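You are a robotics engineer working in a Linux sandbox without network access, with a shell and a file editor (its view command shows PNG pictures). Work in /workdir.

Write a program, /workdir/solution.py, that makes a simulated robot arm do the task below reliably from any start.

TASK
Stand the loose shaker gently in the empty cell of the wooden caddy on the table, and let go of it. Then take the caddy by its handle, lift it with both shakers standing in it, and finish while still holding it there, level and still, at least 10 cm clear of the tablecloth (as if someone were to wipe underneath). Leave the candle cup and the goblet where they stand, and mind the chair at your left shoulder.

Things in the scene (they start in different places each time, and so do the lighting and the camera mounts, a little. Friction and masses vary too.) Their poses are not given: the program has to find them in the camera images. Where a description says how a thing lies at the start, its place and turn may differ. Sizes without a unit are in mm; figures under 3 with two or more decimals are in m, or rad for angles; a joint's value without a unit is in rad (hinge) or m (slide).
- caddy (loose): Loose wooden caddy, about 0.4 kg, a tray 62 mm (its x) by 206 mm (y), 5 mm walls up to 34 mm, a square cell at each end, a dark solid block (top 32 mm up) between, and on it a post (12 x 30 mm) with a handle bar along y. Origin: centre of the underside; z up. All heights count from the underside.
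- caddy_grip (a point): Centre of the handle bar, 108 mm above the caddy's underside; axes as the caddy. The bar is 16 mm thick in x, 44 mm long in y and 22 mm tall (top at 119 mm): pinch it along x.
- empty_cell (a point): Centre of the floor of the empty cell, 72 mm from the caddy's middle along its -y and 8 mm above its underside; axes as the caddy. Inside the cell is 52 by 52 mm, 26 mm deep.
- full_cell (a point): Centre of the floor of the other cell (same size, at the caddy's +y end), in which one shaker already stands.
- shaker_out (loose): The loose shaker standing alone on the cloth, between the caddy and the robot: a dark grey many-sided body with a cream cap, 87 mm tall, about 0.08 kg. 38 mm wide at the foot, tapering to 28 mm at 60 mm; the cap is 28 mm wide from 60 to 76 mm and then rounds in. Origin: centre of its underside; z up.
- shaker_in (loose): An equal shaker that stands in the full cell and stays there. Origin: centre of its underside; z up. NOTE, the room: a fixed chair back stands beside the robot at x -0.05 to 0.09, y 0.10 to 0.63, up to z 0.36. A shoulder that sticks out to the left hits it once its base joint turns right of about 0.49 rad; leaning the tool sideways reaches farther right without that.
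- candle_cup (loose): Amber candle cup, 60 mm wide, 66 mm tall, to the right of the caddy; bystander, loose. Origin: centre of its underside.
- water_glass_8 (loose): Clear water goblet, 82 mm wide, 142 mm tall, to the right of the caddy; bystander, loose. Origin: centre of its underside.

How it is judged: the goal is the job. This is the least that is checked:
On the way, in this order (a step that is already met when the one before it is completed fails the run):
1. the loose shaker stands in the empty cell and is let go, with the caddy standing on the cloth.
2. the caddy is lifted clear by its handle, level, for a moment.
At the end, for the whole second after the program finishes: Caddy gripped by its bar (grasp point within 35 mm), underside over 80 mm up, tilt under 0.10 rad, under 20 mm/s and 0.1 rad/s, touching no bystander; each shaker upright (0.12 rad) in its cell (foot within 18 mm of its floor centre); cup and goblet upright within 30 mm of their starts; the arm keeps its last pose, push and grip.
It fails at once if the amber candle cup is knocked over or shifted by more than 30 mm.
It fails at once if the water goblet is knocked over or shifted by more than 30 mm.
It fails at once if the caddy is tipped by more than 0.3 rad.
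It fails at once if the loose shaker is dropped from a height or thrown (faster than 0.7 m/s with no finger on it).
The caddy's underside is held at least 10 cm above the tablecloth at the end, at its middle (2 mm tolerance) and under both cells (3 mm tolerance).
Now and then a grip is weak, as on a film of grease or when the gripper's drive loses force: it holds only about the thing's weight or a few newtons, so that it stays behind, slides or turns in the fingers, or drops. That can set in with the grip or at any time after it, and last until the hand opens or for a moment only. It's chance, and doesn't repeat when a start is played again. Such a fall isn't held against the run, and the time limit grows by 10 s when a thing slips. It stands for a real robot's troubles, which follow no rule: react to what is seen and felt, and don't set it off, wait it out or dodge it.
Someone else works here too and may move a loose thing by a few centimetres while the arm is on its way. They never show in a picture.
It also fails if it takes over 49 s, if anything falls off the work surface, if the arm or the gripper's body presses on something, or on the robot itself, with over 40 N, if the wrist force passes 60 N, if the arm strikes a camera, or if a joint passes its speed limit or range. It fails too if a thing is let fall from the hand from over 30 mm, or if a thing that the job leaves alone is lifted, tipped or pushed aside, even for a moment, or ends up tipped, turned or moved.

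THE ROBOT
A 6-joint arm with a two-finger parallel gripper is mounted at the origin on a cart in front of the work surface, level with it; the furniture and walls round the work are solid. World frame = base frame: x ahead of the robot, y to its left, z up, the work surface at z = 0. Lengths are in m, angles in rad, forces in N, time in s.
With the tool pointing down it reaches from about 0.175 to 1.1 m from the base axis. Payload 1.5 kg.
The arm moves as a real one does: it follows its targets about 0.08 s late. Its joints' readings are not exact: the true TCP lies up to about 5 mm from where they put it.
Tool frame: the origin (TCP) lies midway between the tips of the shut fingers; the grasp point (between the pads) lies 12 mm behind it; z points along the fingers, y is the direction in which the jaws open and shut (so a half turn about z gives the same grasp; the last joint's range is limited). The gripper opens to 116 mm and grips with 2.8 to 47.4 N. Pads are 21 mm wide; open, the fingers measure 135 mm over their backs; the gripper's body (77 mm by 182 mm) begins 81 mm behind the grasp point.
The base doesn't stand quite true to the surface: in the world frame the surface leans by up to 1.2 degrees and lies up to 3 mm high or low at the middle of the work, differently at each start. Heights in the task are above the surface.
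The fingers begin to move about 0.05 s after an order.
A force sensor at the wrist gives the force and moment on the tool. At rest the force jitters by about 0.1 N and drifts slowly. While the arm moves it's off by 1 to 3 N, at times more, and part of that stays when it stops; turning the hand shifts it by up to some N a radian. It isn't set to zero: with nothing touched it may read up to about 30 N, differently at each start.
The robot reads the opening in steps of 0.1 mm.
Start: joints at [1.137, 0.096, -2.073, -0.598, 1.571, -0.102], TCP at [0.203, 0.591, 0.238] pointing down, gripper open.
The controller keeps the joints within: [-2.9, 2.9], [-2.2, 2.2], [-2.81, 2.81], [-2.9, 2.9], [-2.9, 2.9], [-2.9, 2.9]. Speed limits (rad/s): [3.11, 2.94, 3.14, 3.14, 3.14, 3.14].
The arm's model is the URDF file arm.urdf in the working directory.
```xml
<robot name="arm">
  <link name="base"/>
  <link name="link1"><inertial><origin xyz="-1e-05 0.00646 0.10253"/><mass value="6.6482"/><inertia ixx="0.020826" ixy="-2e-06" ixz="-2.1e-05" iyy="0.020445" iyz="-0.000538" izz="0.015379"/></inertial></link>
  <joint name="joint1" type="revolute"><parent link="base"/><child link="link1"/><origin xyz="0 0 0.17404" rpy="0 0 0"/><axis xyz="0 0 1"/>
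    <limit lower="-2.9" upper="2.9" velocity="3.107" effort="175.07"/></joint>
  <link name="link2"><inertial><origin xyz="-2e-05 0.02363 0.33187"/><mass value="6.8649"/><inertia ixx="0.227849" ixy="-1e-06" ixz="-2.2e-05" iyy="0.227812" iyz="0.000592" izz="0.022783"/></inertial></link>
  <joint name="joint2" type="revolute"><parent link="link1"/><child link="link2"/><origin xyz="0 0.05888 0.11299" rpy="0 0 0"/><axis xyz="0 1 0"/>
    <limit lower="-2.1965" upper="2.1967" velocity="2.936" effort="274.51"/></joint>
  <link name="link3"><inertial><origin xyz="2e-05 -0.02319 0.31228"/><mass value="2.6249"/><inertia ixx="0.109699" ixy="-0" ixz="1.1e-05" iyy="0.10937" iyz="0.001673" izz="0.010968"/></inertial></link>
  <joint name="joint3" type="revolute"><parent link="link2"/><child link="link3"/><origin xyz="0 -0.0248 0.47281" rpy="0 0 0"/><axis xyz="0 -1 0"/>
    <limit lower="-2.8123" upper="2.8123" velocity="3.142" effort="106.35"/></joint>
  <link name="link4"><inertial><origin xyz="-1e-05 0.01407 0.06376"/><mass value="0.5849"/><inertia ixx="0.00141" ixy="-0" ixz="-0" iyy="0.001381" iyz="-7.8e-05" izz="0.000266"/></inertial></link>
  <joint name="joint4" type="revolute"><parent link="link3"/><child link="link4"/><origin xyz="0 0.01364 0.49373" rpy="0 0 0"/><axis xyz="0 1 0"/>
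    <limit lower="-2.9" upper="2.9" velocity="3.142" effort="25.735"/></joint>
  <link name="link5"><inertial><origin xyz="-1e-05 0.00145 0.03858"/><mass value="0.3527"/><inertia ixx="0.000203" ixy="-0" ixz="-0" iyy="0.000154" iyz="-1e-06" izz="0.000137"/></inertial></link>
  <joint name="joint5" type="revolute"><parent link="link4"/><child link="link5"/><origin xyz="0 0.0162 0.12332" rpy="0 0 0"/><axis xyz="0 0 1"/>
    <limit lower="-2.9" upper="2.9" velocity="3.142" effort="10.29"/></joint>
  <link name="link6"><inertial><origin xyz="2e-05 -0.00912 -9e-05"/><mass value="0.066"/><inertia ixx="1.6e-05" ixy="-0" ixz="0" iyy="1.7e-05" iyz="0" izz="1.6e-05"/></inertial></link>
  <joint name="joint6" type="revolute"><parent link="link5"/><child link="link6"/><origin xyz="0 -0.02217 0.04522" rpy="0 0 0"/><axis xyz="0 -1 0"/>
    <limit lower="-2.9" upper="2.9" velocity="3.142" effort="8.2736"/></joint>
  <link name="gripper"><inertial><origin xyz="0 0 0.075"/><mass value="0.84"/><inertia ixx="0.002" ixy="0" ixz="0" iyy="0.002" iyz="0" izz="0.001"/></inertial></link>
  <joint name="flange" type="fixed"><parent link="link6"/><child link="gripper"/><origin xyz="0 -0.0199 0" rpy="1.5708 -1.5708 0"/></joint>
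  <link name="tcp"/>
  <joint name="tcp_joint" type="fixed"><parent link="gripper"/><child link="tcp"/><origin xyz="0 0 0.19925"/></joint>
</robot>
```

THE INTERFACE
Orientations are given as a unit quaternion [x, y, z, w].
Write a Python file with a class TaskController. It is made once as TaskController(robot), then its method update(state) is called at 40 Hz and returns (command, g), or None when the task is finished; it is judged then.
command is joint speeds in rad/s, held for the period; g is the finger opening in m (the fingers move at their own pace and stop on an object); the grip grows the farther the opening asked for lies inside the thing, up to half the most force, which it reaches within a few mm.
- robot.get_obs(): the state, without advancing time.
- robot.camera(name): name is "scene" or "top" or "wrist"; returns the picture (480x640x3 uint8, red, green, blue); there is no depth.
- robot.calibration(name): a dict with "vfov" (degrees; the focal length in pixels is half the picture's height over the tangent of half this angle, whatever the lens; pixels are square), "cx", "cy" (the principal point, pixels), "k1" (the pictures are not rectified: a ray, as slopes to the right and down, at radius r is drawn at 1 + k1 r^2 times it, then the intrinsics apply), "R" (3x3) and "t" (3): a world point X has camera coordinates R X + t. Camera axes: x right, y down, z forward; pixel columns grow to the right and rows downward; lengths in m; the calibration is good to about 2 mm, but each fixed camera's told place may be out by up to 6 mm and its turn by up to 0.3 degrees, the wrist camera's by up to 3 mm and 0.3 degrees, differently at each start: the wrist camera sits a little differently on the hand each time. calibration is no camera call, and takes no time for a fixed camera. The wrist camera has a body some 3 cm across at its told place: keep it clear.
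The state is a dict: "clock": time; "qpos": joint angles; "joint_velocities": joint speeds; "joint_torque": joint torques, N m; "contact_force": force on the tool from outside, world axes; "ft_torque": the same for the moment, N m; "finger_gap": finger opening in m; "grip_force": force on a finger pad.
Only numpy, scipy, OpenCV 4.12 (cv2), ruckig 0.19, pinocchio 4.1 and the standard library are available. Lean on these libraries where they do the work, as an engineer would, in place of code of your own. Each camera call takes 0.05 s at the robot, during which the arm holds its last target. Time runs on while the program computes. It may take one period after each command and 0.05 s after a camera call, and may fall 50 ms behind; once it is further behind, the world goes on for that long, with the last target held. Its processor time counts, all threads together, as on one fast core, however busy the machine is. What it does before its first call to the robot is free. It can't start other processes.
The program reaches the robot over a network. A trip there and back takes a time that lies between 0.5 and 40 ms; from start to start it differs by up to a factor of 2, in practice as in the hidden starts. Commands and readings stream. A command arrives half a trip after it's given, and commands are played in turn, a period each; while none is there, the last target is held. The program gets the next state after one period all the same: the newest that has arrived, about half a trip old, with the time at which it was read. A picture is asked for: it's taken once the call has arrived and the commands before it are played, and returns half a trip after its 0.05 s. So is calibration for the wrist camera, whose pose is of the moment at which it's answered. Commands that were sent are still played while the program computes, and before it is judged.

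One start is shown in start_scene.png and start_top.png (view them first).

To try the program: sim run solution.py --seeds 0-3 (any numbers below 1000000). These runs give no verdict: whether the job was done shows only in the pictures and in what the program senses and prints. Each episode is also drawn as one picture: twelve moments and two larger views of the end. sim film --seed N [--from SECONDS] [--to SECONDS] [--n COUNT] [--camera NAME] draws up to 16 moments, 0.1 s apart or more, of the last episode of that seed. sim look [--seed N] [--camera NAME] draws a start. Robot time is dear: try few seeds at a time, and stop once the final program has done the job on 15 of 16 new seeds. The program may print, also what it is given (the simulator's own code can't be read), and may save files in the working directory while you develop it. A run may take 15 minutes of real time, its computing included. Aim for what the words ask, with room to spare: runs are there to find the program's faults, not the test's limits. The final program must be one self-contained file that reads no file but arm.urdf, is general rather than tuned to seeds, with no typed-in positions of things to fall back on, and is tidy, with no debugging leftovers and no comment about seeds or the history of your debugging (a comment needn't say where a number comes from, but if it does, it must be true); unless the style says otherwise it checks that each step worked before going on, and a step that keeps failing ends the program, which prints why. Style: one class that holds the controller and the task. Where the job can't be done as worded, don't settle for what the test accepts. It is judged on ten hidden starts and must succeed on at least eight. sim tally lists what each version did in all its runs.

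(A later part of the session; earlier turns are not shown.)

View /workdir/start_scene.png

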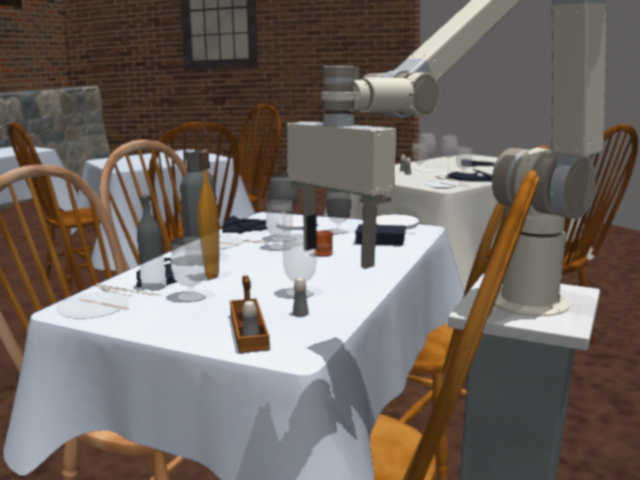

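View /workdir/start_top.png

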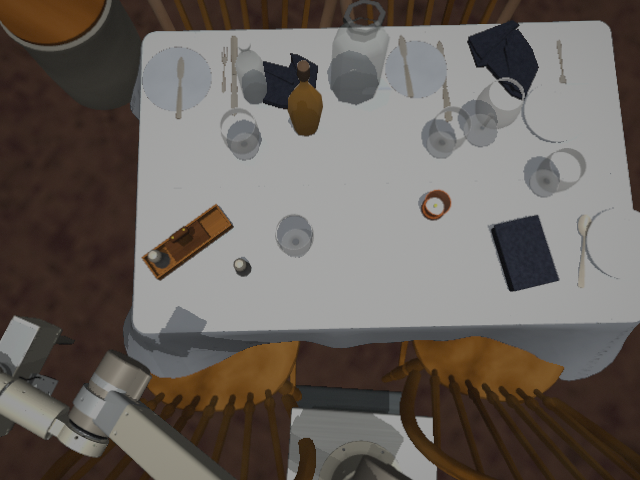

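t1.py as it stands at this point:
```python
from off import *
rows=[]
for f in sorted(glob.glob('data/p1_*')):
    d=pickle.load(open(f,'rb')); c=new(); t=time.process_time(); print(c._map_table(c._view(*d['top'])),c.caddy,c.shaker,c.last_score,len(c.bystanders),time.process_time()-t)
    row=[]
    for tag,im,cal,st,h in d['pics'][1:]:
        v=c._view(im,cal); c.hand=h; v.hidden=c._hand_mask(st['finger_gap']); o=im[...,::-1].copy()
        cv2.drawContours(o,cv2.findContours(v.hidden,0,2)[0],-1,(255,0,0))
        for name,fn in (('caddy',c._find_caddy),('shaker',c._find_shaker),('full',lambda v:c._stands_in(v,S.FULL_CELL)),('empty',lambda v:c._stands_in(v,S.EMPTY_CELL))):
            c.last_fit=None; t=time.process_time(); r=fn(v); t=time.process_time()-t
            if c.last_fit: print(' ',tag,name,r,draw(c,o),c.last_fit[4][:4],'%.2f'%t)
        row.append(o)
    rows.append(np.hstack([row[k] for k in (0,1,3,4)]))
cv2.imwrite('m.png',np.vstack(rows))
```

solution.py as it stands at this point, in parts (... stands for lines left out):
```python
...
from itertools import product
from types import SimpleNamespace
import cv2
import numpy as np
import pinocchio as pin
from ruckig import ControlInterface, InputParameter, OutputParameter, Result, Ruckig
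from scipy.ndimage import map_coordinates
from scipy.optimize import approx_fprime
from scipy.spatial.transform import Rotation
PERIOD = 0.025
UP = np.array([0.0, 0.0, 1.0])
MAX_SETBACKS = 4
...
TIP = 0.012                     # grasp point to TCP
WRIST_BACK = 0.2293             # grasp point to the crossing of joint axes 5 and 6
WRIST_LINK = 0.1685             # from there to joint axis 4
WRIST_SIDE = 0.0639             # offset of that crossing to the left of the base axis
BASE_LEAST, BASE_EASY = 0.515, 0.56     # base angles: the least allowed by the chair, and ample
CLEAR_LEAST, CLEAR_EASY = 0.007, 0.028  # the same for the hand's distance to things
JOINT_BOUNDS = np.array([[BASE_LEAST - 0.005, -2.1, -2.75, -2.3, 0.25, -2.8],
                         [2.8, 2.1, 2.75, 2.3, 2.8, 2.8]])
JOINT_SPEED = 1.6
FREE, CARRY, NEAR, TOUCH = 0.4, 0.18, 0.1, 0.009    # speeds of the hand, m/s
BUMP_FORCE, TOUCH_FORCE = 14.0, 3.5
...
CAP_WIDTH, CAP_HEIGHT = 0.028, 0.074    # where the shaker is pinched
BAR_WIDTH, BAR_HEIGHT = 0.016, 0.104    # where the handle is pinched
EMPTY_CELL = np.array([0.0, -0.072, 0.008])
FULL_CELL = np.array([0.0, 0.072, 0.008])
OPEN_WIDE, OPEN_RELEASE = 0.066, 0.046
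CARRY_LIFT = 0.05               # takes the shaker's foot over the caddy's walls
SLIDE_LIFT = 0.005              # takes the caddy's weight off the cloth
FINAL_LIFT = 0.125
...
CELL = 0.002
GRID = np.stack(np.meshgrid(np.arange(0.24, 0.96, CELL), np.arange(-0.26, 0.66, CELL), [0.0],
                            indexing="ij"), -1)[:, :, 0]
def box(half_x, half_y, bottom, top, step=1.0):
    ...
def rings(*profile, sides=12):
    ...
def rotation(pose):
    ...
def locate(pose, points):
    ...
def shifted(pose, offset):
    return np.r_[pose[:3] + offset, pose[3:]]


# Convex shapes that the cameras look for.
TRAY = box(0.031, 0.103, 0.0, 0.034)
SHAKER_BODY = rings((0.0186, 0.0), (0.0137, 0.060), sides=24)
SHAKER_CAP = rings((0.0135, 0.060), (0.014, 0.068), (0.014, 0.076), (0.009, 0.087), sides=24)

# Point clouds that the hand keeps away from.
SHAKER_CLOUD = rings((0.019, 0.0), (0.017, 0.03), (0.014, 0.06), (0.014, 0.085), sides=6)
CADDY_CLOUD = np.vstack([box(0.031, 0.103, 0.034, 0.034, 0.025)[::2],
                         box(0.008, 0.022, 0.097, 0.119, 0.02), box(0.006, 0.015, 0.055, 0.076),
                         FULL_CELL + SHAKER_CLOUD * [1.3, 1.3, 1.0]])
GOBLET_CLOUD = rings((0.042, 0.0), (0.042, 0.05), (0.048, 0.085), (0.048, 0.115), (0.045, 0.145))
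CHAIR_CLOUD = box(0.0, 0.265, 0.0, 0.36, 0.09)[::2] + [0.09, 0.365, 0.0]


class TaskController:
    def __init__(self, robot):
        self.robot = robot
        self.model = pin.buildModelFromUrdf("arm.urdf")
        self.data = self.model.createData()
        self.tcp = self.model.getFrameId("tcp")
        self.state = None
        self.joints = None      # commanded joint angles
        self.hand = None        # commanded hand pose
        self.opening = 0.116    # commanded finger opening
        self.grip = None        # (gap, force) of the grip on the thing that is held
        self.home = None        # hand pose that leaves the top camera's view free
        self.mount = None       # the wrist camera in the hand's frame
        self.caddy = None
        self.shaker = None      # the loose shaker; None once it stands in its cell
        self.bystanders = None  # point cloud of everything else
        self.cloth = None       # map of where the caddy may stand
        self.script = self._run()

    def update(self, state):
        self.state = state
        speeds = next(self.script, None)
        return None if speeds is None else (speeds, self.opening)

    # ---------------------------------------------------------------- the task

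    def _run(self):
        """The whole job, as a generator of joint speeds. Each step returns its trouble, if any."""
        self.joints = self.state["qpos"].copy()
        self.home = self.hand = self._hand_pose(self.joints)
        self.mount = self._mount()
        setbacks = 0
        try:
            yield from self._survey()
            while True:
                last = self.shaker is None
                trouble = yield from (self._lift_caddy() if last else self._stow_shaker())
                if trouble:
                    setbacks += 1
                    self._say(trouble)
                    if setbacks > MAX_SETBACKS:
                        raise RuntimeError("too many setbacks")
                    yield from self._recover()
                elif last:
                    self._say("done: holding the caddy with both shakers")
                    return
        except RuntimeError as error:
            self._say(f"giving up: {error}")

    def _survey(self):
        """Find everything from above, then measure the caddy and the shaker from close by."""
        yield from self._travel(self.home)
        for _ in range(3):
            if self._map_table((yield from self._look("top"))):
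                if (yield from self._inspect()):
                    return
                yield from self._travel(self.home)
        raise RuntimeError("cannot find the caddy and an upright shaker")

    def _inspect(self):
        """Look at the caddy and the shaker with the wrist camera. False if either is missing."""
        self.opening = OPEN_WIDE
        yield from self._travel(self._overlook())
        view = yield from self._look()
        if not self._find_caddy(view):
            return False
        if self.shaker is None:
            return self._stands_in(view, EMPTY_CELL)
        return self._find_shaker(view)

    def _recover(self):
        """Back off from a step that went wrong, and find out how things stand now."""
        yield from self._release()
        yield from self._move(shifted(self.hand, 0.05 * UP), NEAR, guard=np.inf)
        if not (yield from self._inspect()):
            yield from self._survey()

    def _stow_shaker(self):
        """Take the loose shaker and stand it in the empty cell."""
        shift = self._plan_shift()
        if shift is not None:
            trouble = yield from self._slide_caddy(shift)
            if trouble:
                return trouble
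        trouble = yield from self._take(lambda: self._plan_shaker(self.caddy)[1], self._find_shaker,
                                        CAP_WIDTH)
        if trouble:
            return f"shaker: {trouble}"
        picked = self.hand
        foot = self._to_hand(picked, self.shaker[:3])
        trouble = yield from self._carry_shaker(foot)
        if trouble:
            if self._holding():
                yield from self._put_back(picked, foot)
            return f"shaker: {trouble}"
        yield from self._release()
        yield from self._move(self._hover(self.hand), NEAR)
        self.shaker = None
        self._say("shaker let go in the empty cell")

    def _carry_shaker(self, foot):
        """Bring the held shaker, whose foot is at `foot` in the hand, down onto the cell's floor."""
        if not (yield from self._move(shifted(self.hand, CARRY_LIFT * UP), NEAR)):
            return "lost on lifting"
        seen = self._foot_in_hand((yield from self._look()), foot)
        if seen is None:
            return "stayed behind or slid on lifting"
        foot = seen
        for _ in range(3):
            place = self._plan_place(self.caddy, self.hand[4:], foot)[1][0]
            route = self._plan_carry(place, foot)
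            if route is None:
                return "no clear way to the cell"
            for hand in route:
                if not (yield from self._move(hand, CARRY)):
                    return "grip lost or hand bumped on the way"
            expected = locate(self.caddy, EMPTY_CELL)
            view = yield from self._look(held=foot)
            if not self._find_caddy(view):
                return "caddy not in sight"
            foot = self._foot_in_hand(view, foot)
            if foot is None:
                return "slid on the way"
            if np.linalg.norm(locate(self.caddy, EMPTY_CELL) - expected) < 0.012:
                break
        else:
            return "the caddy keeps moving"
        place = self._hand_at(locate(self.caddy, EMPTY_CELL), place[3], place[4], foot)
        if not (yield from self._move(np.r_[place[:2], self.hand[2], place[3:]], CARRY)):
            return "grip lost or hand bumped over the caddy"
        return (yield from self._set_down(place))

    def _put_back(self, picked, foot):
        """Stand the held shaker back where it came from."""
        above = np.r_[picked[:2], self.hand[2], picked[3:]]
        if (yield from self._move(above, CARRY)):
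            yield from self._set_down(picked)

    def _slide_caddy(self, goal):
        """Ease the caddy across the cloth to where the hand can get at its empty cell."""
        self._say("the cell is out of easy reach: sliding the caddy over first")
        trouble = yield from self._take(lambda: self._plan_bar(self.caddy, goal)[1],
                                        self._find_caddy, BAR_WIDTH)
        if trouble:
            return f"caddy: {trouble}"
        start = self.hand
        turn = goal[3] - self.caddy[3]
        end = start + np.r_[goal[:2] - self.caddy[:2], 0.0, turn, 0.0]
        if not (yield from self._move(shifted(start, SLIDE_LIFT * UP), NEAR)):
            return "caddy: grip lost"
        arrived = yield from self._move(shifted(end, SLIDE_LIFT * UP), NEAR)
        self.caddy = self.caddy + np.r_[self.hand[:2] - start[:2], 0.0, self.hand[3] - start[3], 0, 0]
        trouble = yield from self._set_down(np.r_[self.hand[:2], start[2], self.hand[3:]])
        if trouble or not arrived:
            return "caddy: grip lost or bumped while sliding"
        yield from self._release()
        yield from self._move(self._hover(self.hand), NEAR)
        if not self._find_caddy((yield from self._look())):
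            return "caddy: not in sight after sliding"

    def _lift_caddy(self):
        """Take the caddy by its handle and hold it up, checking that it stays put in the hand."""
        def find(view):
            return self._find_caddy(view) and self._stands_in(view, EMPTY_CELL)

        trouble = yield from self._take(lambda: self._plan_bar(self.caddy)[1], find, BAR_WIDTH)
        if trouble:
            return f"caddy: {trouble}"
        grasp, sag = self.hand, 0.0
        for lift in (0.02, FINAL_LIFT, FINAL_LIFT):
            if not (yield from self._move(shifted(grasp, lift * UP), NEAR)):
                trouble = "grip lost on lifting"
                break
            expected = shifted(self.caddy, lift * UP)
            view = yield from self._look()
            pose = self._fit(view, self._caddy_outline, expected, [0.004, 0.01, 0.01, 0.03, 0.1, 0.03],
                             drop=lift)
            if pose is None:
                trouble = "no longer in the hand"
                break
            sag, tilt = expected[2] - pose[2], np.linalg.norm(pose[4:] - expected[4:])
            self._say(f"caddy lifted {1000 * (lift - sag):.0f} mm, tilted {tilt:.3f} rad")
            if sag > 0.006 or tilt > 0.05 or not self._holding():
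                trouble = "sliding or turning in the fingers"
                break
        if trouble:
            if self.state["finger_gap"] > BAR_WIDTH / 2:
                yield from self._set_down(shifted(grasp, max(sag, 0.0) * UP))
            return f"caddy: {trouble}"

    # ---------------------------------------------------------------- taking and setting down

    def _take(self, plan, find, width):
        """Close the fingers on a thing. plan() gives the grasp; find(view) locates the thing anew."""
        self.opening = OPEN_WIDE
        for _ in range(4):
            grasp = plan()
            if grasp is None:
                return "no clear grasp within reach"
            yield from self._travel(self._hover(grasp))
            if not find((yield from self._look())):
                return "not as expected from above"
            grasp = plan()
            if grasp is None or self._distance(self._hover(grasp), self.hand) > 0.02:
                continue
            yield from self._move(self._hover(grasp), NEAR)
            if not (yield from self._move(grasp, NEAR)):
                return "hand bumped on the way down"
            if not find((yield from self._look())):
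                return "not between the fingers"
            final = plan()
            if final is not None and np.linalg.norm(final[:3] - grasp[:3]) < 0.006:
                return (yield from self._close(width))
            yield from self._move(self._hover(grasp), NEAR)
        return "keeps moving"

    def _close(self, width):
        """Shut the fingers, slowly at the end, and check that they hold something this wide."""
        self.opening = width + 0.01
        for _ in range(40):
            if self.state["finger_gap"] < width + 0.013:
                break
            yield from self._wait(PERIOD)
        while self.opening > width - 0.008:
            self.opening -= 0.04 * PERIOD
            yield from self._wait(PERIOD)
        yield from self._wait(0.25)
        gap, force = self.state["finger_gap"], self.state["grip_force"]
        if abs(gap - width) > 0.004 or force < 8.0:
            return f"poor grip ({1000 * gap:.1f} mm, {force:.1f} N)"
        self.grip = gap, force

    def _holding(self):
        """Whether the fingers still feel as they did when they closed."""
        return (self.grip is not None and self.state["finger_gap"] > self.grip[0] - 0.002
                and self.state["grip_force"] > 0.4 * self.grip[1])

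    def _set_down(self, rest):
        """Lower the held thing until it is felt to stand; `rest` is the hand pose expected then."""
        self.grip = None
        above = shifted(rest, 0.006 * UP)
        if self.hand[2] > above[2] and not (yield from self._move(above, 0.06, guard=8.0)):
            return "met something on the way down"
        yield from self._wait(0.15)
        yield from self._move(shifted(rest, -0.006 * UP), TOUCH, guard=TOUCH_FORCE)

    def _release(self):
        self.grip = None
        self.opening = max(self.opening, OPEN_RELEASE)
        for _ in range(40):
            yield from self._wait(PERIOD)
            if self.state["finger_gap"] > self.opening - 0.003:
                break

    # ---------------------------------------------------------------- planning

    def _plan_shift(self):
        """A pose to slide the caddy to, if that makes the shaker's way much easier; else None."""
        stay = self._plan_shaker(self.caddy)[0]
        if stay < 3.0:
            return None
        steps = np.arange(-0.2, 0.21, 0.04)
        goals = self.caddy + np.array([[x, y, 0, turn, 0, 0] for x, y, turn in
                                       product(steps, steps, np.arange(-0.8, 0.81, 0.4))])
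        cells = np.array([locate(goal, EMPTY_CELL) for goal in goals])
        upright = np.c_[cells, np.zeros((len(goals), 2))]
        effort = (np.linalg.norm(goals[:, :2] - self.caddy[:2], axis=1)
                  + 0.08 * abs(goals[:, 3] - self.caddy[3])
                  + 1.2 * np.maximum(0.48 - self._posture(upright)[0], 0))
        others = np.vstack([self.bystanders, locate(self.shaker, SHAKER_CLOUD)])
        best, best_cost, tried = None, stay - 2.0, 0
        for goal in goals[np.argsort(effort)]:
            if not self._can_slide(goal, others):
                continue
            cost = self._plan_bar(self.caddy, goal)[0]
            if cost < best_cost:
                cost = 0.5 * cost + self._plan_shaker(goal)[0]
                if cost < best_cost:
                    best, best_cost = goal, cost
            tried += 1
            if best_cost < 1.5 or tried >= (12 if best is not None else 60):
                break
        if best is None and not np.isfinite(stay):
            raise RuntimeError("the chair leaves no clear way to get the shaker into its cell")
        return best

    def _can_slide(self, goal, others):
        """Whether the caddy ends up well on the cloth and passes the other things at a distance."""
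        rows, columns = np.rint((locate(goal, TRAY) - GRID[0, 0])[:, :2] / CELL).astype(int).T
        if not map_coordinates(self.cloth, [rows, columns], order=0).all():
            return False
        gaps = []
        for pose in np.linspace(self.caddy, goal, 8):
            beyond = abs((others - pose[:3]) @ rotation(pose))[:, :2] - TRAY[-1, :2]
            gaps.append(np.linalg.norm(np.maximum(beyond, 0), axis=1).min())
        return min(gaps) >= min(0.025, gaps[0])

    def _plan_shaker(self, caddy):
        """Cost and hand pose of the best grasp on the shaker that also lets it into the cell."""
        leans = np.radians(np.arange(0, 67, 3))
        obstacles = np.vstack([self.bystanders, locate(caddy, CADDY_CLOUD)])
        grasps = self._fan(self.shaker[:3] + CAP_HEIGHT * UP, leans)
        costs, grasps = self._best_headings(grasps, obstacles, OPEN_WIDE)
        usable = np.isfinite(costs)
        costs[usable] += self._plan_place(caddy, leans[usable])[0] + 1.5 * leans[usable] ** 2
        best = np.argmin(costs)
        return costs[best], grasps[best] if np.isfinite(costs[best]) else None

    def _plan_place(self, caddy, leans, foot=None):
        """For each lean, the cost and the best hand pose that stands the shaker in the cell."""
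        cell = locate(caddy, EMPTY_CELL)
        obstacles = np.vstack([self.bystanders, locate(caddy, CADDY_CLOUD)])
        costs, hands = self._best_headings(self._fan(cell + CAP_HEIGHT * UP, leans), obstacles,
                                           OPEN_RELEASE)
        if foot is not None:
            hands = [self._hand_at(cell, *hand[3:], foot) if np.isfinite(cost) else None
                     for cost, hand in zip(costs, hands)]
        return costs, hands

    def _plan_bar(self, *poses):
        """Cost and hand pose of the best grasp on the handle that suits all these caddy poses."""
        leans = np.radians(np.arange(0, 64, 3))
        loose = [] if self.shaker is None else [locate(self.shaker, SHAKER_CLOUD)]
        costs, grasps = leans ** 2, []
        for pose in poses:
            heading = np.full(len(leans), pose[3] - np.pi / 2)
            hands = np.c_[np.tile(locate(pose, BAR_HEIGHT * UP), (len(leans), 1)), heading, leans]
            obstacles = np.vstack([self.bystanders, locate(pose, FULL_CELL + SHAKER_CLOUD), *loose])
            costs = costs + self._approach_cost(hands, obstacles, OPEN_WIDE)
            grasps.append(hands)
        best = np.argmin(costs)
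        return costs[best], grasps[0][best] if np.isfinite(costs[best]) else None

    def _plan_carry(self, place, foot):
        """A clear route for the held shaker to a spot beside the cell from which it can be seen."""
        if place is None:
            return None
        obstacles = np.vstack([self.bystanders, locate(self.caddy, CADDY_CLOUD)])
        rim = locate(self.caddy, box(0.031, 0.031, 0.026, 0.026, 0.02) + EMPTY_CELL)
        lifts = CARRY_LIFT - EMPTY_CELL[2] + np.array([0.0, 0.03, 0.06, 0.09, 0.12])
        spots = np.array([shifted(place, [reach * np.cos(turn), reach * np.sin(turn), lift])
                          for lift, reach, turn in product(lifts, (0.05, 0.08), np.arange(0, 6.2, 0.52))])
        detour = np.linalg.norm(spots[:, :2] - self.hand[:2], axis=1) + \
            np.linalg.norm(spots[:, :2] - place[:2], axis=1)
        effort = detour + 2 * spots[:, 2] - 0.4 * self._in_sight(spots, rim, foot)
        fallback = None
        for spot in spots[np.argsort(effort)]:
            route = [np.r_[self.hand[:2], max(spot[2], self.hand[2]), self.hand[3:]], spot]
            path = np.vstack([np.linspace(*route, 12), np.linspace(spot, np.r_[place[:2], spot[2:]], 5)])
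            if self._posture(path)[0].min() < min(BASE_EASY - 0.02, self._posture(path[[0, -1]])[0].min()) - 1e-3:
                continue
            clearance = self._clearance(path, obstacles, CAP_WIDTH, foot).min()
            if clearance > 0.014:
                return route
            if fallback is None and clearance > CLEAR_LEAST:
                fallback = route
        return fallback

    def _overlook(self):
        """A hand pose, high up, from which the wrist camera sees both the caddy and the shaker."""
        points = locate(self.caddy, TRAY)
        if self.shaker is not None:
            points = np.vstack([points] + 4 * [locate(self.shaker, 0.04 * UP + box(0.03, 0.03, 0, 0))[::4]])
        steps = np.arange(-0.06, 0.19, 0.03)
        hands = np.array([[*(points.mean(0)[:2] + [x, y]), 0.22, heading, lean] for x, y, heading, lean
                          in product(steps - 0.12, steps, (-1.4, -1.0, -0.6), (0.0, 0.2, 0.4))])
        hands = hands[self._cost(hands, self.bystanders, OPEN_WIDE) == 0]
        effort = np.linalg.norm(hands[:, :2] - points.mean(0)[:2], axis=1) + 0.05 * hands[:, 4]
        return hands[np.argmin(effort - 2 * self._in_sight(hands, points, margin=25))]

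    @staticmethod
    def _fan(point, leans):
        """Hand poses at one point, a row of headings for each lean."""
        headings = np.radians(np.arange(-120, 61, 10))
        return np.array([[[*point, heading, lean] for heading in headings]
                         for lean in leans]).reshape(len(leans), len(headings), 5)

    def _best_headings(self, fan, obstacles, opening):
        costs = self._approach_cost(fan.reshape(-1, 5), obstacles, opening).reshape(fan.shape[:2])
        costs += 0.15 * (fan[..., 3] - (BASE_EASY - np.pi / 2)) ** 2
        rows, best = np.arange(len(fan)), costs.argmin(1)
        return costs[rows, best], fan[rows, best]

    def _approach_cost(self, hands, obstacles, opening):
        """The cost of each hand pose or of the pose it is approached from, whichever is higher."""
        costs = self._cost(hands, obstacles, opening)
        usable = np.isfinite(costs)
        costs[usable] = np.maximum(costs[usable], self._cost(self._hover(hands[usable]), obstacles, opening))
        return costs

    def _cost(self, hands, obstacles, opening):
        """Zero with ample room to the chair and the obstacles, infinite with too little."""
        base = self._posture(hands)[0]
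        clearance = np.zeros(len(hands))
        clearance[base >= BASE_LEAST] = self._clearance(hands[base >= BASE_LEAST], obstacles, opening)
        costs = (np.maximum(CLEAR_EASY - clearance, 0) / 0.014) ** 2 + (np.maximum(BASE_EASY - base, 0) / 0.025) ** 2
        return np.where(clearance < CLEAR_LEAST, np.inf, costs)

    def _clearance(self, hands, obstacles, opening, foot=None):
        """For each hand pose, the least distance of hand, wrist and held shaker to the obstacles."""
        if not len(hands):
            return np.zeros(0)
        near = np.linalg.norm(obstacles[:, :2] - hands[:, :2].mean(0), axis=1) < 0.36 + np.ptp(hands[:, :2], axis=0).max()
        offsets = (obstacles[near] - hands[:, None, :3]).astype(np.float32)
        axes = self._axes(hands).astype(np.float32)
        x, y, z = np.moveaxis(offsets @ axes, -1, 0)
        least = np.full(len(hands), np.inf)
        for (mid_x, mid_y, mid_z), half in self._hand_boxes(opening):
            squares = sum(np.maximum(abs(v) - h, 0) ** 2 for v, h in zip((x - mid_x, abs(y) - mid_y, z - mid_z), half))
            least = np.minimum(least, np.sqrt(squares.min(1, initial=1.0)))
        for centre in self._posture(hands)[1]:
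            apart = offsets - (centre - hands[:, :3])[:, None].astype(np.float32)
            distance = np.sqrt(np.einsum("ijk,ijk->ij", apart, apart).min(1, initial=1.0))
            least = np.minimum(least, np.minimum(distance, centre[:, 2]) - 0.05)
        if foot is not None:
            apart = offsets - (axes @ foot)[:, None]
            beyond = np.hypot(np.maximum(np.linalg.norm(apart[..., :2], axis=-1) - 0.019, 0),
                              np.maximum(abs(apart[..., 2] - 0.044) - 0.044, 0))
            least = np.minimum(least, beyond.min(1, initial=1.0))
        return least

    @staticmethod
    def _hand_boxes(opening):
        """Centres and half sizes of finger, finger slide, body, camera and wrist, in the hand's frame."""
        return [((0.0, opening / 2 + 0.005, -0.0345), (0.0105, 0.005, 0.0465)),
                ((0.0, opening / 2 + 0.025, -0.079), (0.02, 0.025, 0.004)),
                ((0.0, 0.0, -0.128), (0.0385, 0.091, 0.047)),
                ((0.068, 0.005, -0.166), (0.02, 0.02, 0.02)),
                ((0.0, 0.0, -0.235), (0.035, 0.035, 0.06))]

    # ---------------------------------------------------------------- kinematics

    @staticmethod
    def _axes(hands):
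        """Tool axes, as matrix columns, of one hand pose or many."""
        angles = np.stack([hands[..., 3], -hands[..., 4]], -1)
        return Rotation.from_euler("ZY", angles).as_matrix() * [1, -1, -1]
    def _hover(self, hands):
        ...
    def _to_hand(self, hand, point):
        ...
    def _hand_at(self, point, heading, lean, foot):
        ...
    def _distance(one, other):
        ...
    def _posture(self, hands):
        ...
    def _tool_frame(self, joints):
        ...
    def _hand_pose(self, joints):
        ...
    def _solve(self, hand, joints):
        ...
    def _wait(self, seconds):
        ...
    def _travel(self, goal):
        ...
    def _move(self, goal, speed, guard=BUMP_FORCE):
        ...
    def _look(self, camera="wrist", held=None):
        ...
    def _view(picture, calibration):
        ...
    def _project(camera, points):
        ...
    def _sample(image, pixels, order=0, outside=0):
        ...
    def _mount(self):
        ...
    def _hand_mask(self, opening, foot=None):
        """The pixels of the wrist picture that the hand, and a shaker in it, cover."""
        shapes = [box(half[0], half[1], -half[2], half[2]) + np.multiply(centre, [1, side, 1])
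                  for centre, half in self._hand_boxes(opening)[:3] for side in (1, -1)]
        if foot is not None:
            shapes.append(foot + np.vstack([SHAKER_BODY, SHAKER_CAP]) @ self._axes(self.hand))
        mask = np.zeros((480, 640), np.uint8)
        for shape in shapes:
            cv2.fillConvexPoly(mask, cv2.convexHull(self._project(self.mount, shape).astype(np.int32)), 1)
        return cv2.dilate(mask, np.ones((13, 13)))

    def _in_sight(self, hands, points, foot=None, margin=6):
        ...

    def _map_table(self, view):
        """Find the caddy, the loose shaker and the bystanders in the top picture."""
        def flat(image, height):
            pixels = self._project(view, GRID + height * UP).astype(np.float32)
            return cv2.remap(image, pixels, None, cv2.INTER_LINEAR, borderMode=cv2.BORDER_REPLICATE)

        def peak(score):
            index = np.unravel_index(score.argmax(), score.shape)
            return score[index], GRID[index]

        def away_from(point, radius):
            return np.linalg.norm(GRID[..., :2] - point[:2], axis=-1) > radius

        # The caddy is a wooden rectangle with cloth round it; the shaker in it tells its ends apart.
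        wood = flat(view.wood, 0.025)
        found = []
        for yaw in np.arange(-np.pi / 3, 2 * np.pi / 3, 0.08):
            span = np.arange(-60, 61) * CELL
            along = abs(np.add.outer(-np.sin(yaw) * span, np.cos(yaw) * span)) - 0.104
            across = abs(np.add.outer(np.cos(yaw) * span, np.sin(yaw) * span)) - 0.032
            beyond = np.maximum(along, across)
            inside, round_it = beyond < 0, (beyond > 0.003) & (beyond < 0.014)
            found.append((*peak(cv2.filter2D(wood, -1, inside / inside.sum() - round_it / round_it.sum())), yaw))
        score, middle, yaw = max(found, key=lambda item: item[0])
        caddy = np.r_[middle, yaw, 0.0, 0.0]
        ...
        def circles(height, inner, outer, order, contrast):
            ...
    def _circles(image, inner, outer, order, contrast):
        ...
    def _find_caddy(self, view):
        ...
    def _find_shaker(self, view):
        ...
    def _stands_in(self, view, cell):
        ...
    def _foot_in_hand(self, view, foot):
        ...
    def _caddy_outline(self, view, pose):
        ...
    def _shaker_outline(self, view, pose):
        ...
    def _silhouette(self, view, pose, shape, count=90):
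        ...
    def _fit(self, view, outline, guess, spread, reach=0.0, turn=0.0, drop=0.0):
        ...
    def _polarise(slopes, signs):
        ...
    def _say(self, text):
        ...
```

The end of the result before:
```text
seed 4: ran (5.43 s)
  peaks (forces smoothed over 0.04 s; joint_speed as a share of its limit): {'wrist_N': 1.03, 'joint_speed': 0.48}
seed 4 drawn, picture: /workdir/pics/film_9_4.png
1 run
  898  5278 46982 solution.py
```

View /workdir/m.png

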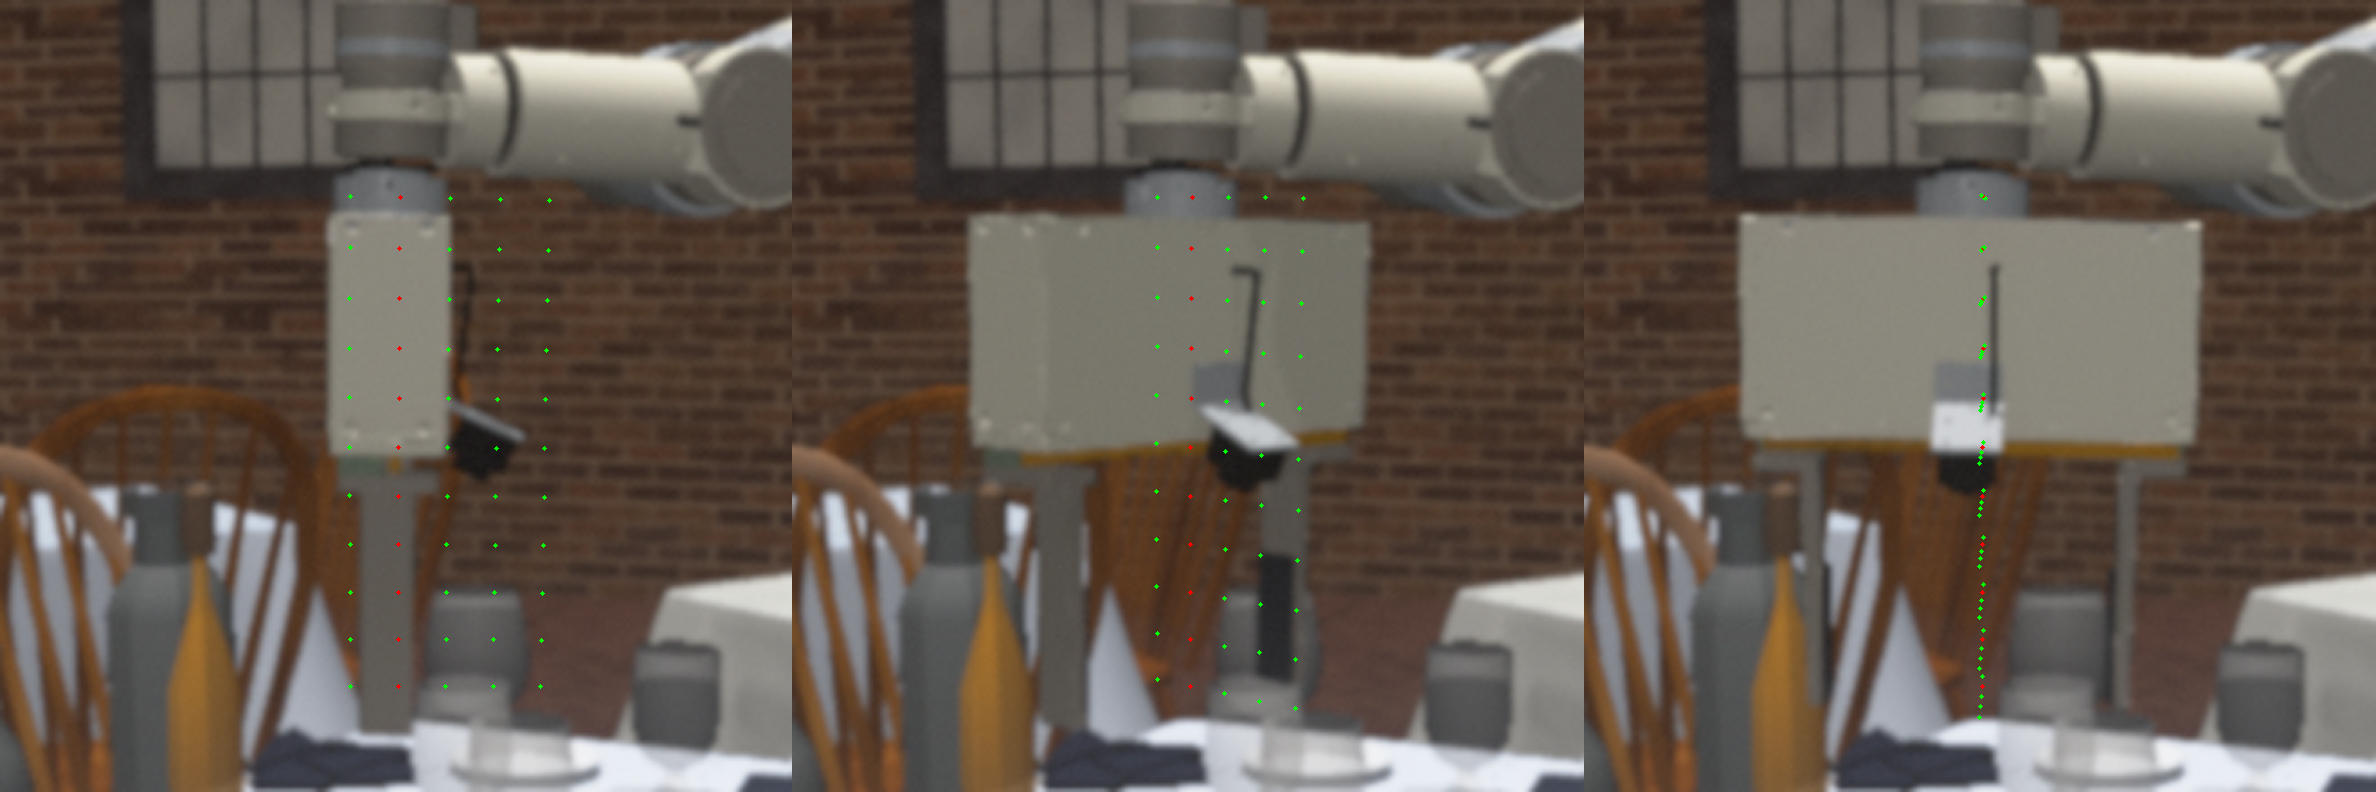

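```bash
cd /workdir; python3 - <<'E'
s=open('solution.py').read()
a=s.index('    @staticmethod\n    def _hand_boxes'); b=s.index('    # ---------------------------------------------------------------- kinematics')
s=s[:a]+'''    @staticmethod
    def _hand_boxes(opening):
        """The hand as boxes (centre, half sizes) in its own frame, mirrored in y."""
        return [((0.0, opening / 2 + 0.005, -0.0345), (0.0105, 0.005, 0.0465)),     # finger
                ((0.0, 0.0, -0.135), (0.023, 0.091, 0.054)),                        # body
                ((-0.03, 0.0, -0.11), (0.008, 0.045, 0.026)),                       # bracket's root
                ((-0.04, 0.0, -0.105), (0.016, 0.016, 0.02)),                       # bracket
                ((0.068, 0.005, -0.166), (0.02, 0.02, 0.02)),                       # camera
                ((0.0, 0.0, -0.235), (0.03, 0.03, 0.05))]                           # wrist

'''+s[b:]
s=s.replace('''        shapes = [box(half[0], half[1], -half[2], half[2]) + np.multiply(centre, [1, side, 1])
                  for centre, half in self._hand_boxes(opening)[:3] for side in (1, -1)]
''','''        finger = box(0.0105, 0.0045, -0.085, TIP) + [0, opening / 2 + 0.0045, 0]
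        slide = box(0.016, 0.02, -0.094, -0.083) + [0, opening / 2 + 0.02, 0]
        shapes = [part * [1, side, 1] for part in (finger, slide) for side in (1, -1)]
        shapes.append(box(0.017, 0.091, -0.188, -0.094))
''')
s=s.replace('''        found = []
        for yaw in np.arange(-np.pi / 3, 2 * np.pi / 3, 0.08):
            span = np.arange(-60, 61) * CELL
''','''        found, span = [], np.arange(-60, 61, 2) * CELL
        for yaw in np.arange(-np.pi / 3, 2 * np.pi / 3, 0.08):
''').replace('''            found.append((*peak(cv2.filter2D(wood, -1, inside / inside.sum() - round_it / round_it.sum())), yaw))
''','''            kernel = (inside / inside.sum() - round_it / round_it.sum()).astype(np.float32)
            found.append((*peak(cv2.filter2D(wood[::2, ::2], -1, kernel), 2), yaw))
''').replace('''        def peak(score):
            index = np.unravel_index(score.argmax(), score.shape)
            return score[index], GRID[index]
''','''        def peak(score, stride=1):
            index = np.unravel_index(score.argmax(), score.shape)
            return score[index], GRID[::stride, ::stride][index]
''').replace('''        self.robot = robot
''','''        cv2.setNumThreads(0)
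        self.robot = robot
''')
open('solution.py','w').write(s)
E
export OMP_NUM_THREADS=1 OPENBLAS_NUM_THREADS=1; python3 t1.py
```

View /workdir/m.png

```text
True [ 0.48    0.256   0.     -0.0872  0.      0.    ] [0.356 0.266 0.    0.    0.    0.   ] 0.45705715 468 0.733343235
  sh_hover caddy True 81/90 [ 0.4771  0.2597 -0.004  -0.0937] 0.27
  sh_hover shaker True 100/138 [ 0.3526  0.2686 -0.005   0.    ] 0.09
  sh_hover full True 120/146 [0.4836 0.3287 0.0038 0.    ] 0.04
  sh_hover empty False 27/142 [0.4644 0.1795 0.004  0.    ] 0.04
  sh_near caddy True 68/90 [ 0.4775  0.2593 -0.0046 -0.0936] 0.29
  sh_near shaker True 101/139 [ 0.3526  0.2687 -0.0063  0.    ] 0.10
  sh_near full True 98/150 [0.4844 0.329  0.0031 0.    ] 0.04
  sh_near empty False 22/145 [0.461  0.1842 0.0034 0.    ] 0.04
  cell empty False 25/71 [0.4694 0.1909 0.0034 0.    ] 0.03
  bar_hover caddy True 58/58 [ 0.4775  0.2553 -0.0064 -0.0895] 0.24
  bar_hover shaker True 112/132 [ 0.3518  0.2647 -0.0068  0.    ] 0.08
  bar_hover empty False 40/144 [0.4616 0.1907 0.0016 0.    ] 0.04
  bar_near caddy True 58/58 [ 0.4777  0.2549 -0.0066 -0.0895] 0.27
  bar_near shaker True 120/147 [ 0.3513  0.2644 -0.008   0.    ] 0.10
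  bar_near empty False 40/145 [0.4623 0.1928 0.0015 0.    ] 0.03
True [0.52   0.284  0.     0.5528 0.     0.    ] [0.434 0.25  0.    0.    0.    0.   ] 0.3898891 489 0.6469982170000002
  sh_hover caddy True 49/64 [ 0.5149  0.2997 -0.0025  0.5599] 0.20
  sh_hover shaker False 54/133 [ 0.4128  0.2722 -0.0016  0.    ] 0.07
  sh_hover full False 15/27 [0.4651 0.3677 0.0055 0.    ] 0.03
  sh_hover empty False 31/145 [0.5471 0.2366 0.0055 0.    ] 0.03
  sh_near caddy True 46/55 [ 0.5166  0.298  -0.0074  0.5652] 0.26
  sh_near shaker True 121/135 [ 0.4098  0.276  -0.0075  0.    ] 0.07
  sh_near empty False 33/146 [0.5485 0.2378 0.0005 0.    ] 0.03
  cell empty False 23/55 [0.5599 0.2394 0.0008 0.    ] 0.03
  bar_hover caddy True 63/63 [ 0.5151  0.2973 -0.0068  0.5618] 0.27
  bar_hover shaker False 24/102 [ 0.4663  0.3029 -0.0072  0.    ] 0.09
  bar_hover full False 14/31 [0.4805 0.3539 0.0012 0.    ] 0.03
  bar_hover empty False 44/139 [0.5447 0.2299 0.0012 0.    ] 0.04
  bar_near caddy True 61/61 [ 0.5154  0.2968 -0.0062  0.562 ] 0.24
  bar_near shaker True 18/24 [ 0.4147  0.276  -0.0062  0.    ] 0.08
  bar_near empty False 36/140 [0.5441 0.2315 0.0018 0.    ] 0.04
True [0.476  0.384  0.     0.5528 0.     0.    ] [0.49  0.204 0.    0.    0.    0.   ] 0.45935807 258 0.6407455639999995
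  sh_hover shaker True 115/142 [ 0.5043  0.2293 -0.0019  0.    ] 0.09
  sh_near shaker True 98/135 [ 0.5047  0.2289 -0.0024  0.    ] 0.09
  cell shaker True 93/124 [ 0.505   0.2287 -0.0019  0.    ] 0.09
  cell empty False 18/102 [0.518  0.3343 0.0079 0.    ] 0.04
  bar_hover caddy True 87/90 [ 0.4665  0.394  -0.0026  0.5672] 0.25
  bar_hover shaker True 90/126 [ 0.5062  0.2279 -0.0035  0.    ] 0.07
  bar_hover full True 100/148 [0.4261 0.4588 0.0053 0.    ] 0.03
  bar_hover empty False 32/131 [0.5105 0.3436 0.0054 0.    ] 0.03
  bar_near caddy True 86/90 [ 0.4665  0.3942 -0.0026  0.5683] 0.26
  bar_near shaker True 82/101 [ 0.5062  0.2277 -0.0031  0.    ] 0.08
  bar_near full False 35/110 [0.4355 0.4625 0.0054 0.    ] 0.03
  bar_near empty False 26/130 [0.5104 0.3426 0.0054 0.    ] 0.03
True [0.516  0.328  0.     1.0328 0.     0.    ] [0.514 0.156 0.    0.    0.    0.   ] 0.48852494 459 0.6969251300000003
  sh_hover shaker True 101/114 [ 0.5138  0.1541 -0.0015  0.    ] 0.09
  sh_near shaker True 101/121 [ 0.5143  0.1533 -0.0023  0.    ] 0.09
  cell shaker True 96/140 [ 0.5135  0.1515 -0.0019  0.    ] 0.07
  bar_hover caddy True 74/74 [ 0.5143  0.3243 -0.0022  1.0313] 0.23
  bar_hover shaker True 98/147 [ 0.5145  0.1519 -0.0039  0.    ] 0.09
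  bar_hover full True 93/98 [0.4537 0.361  0.0058 0.    ] 0.05
  bar_hover empty False 26/137 [0.5684 0.2801 0.0059 0.    ] 0.05
  bar_near caddy True 70/70 [ 0.5152  0.3247 -0.0026  1.0325] 0.26
  bar_near shaker True 102/149 [ 0.5149  0.1519 -0.0044  0.    ] 0.09
  bar_near full True 64/67 [0.4539 0.3618 0.0053 0.    ] 0.03
  bar_near empty False 27/137 [0.5676 0.2822 0.0055 0.    ] 0.03
```

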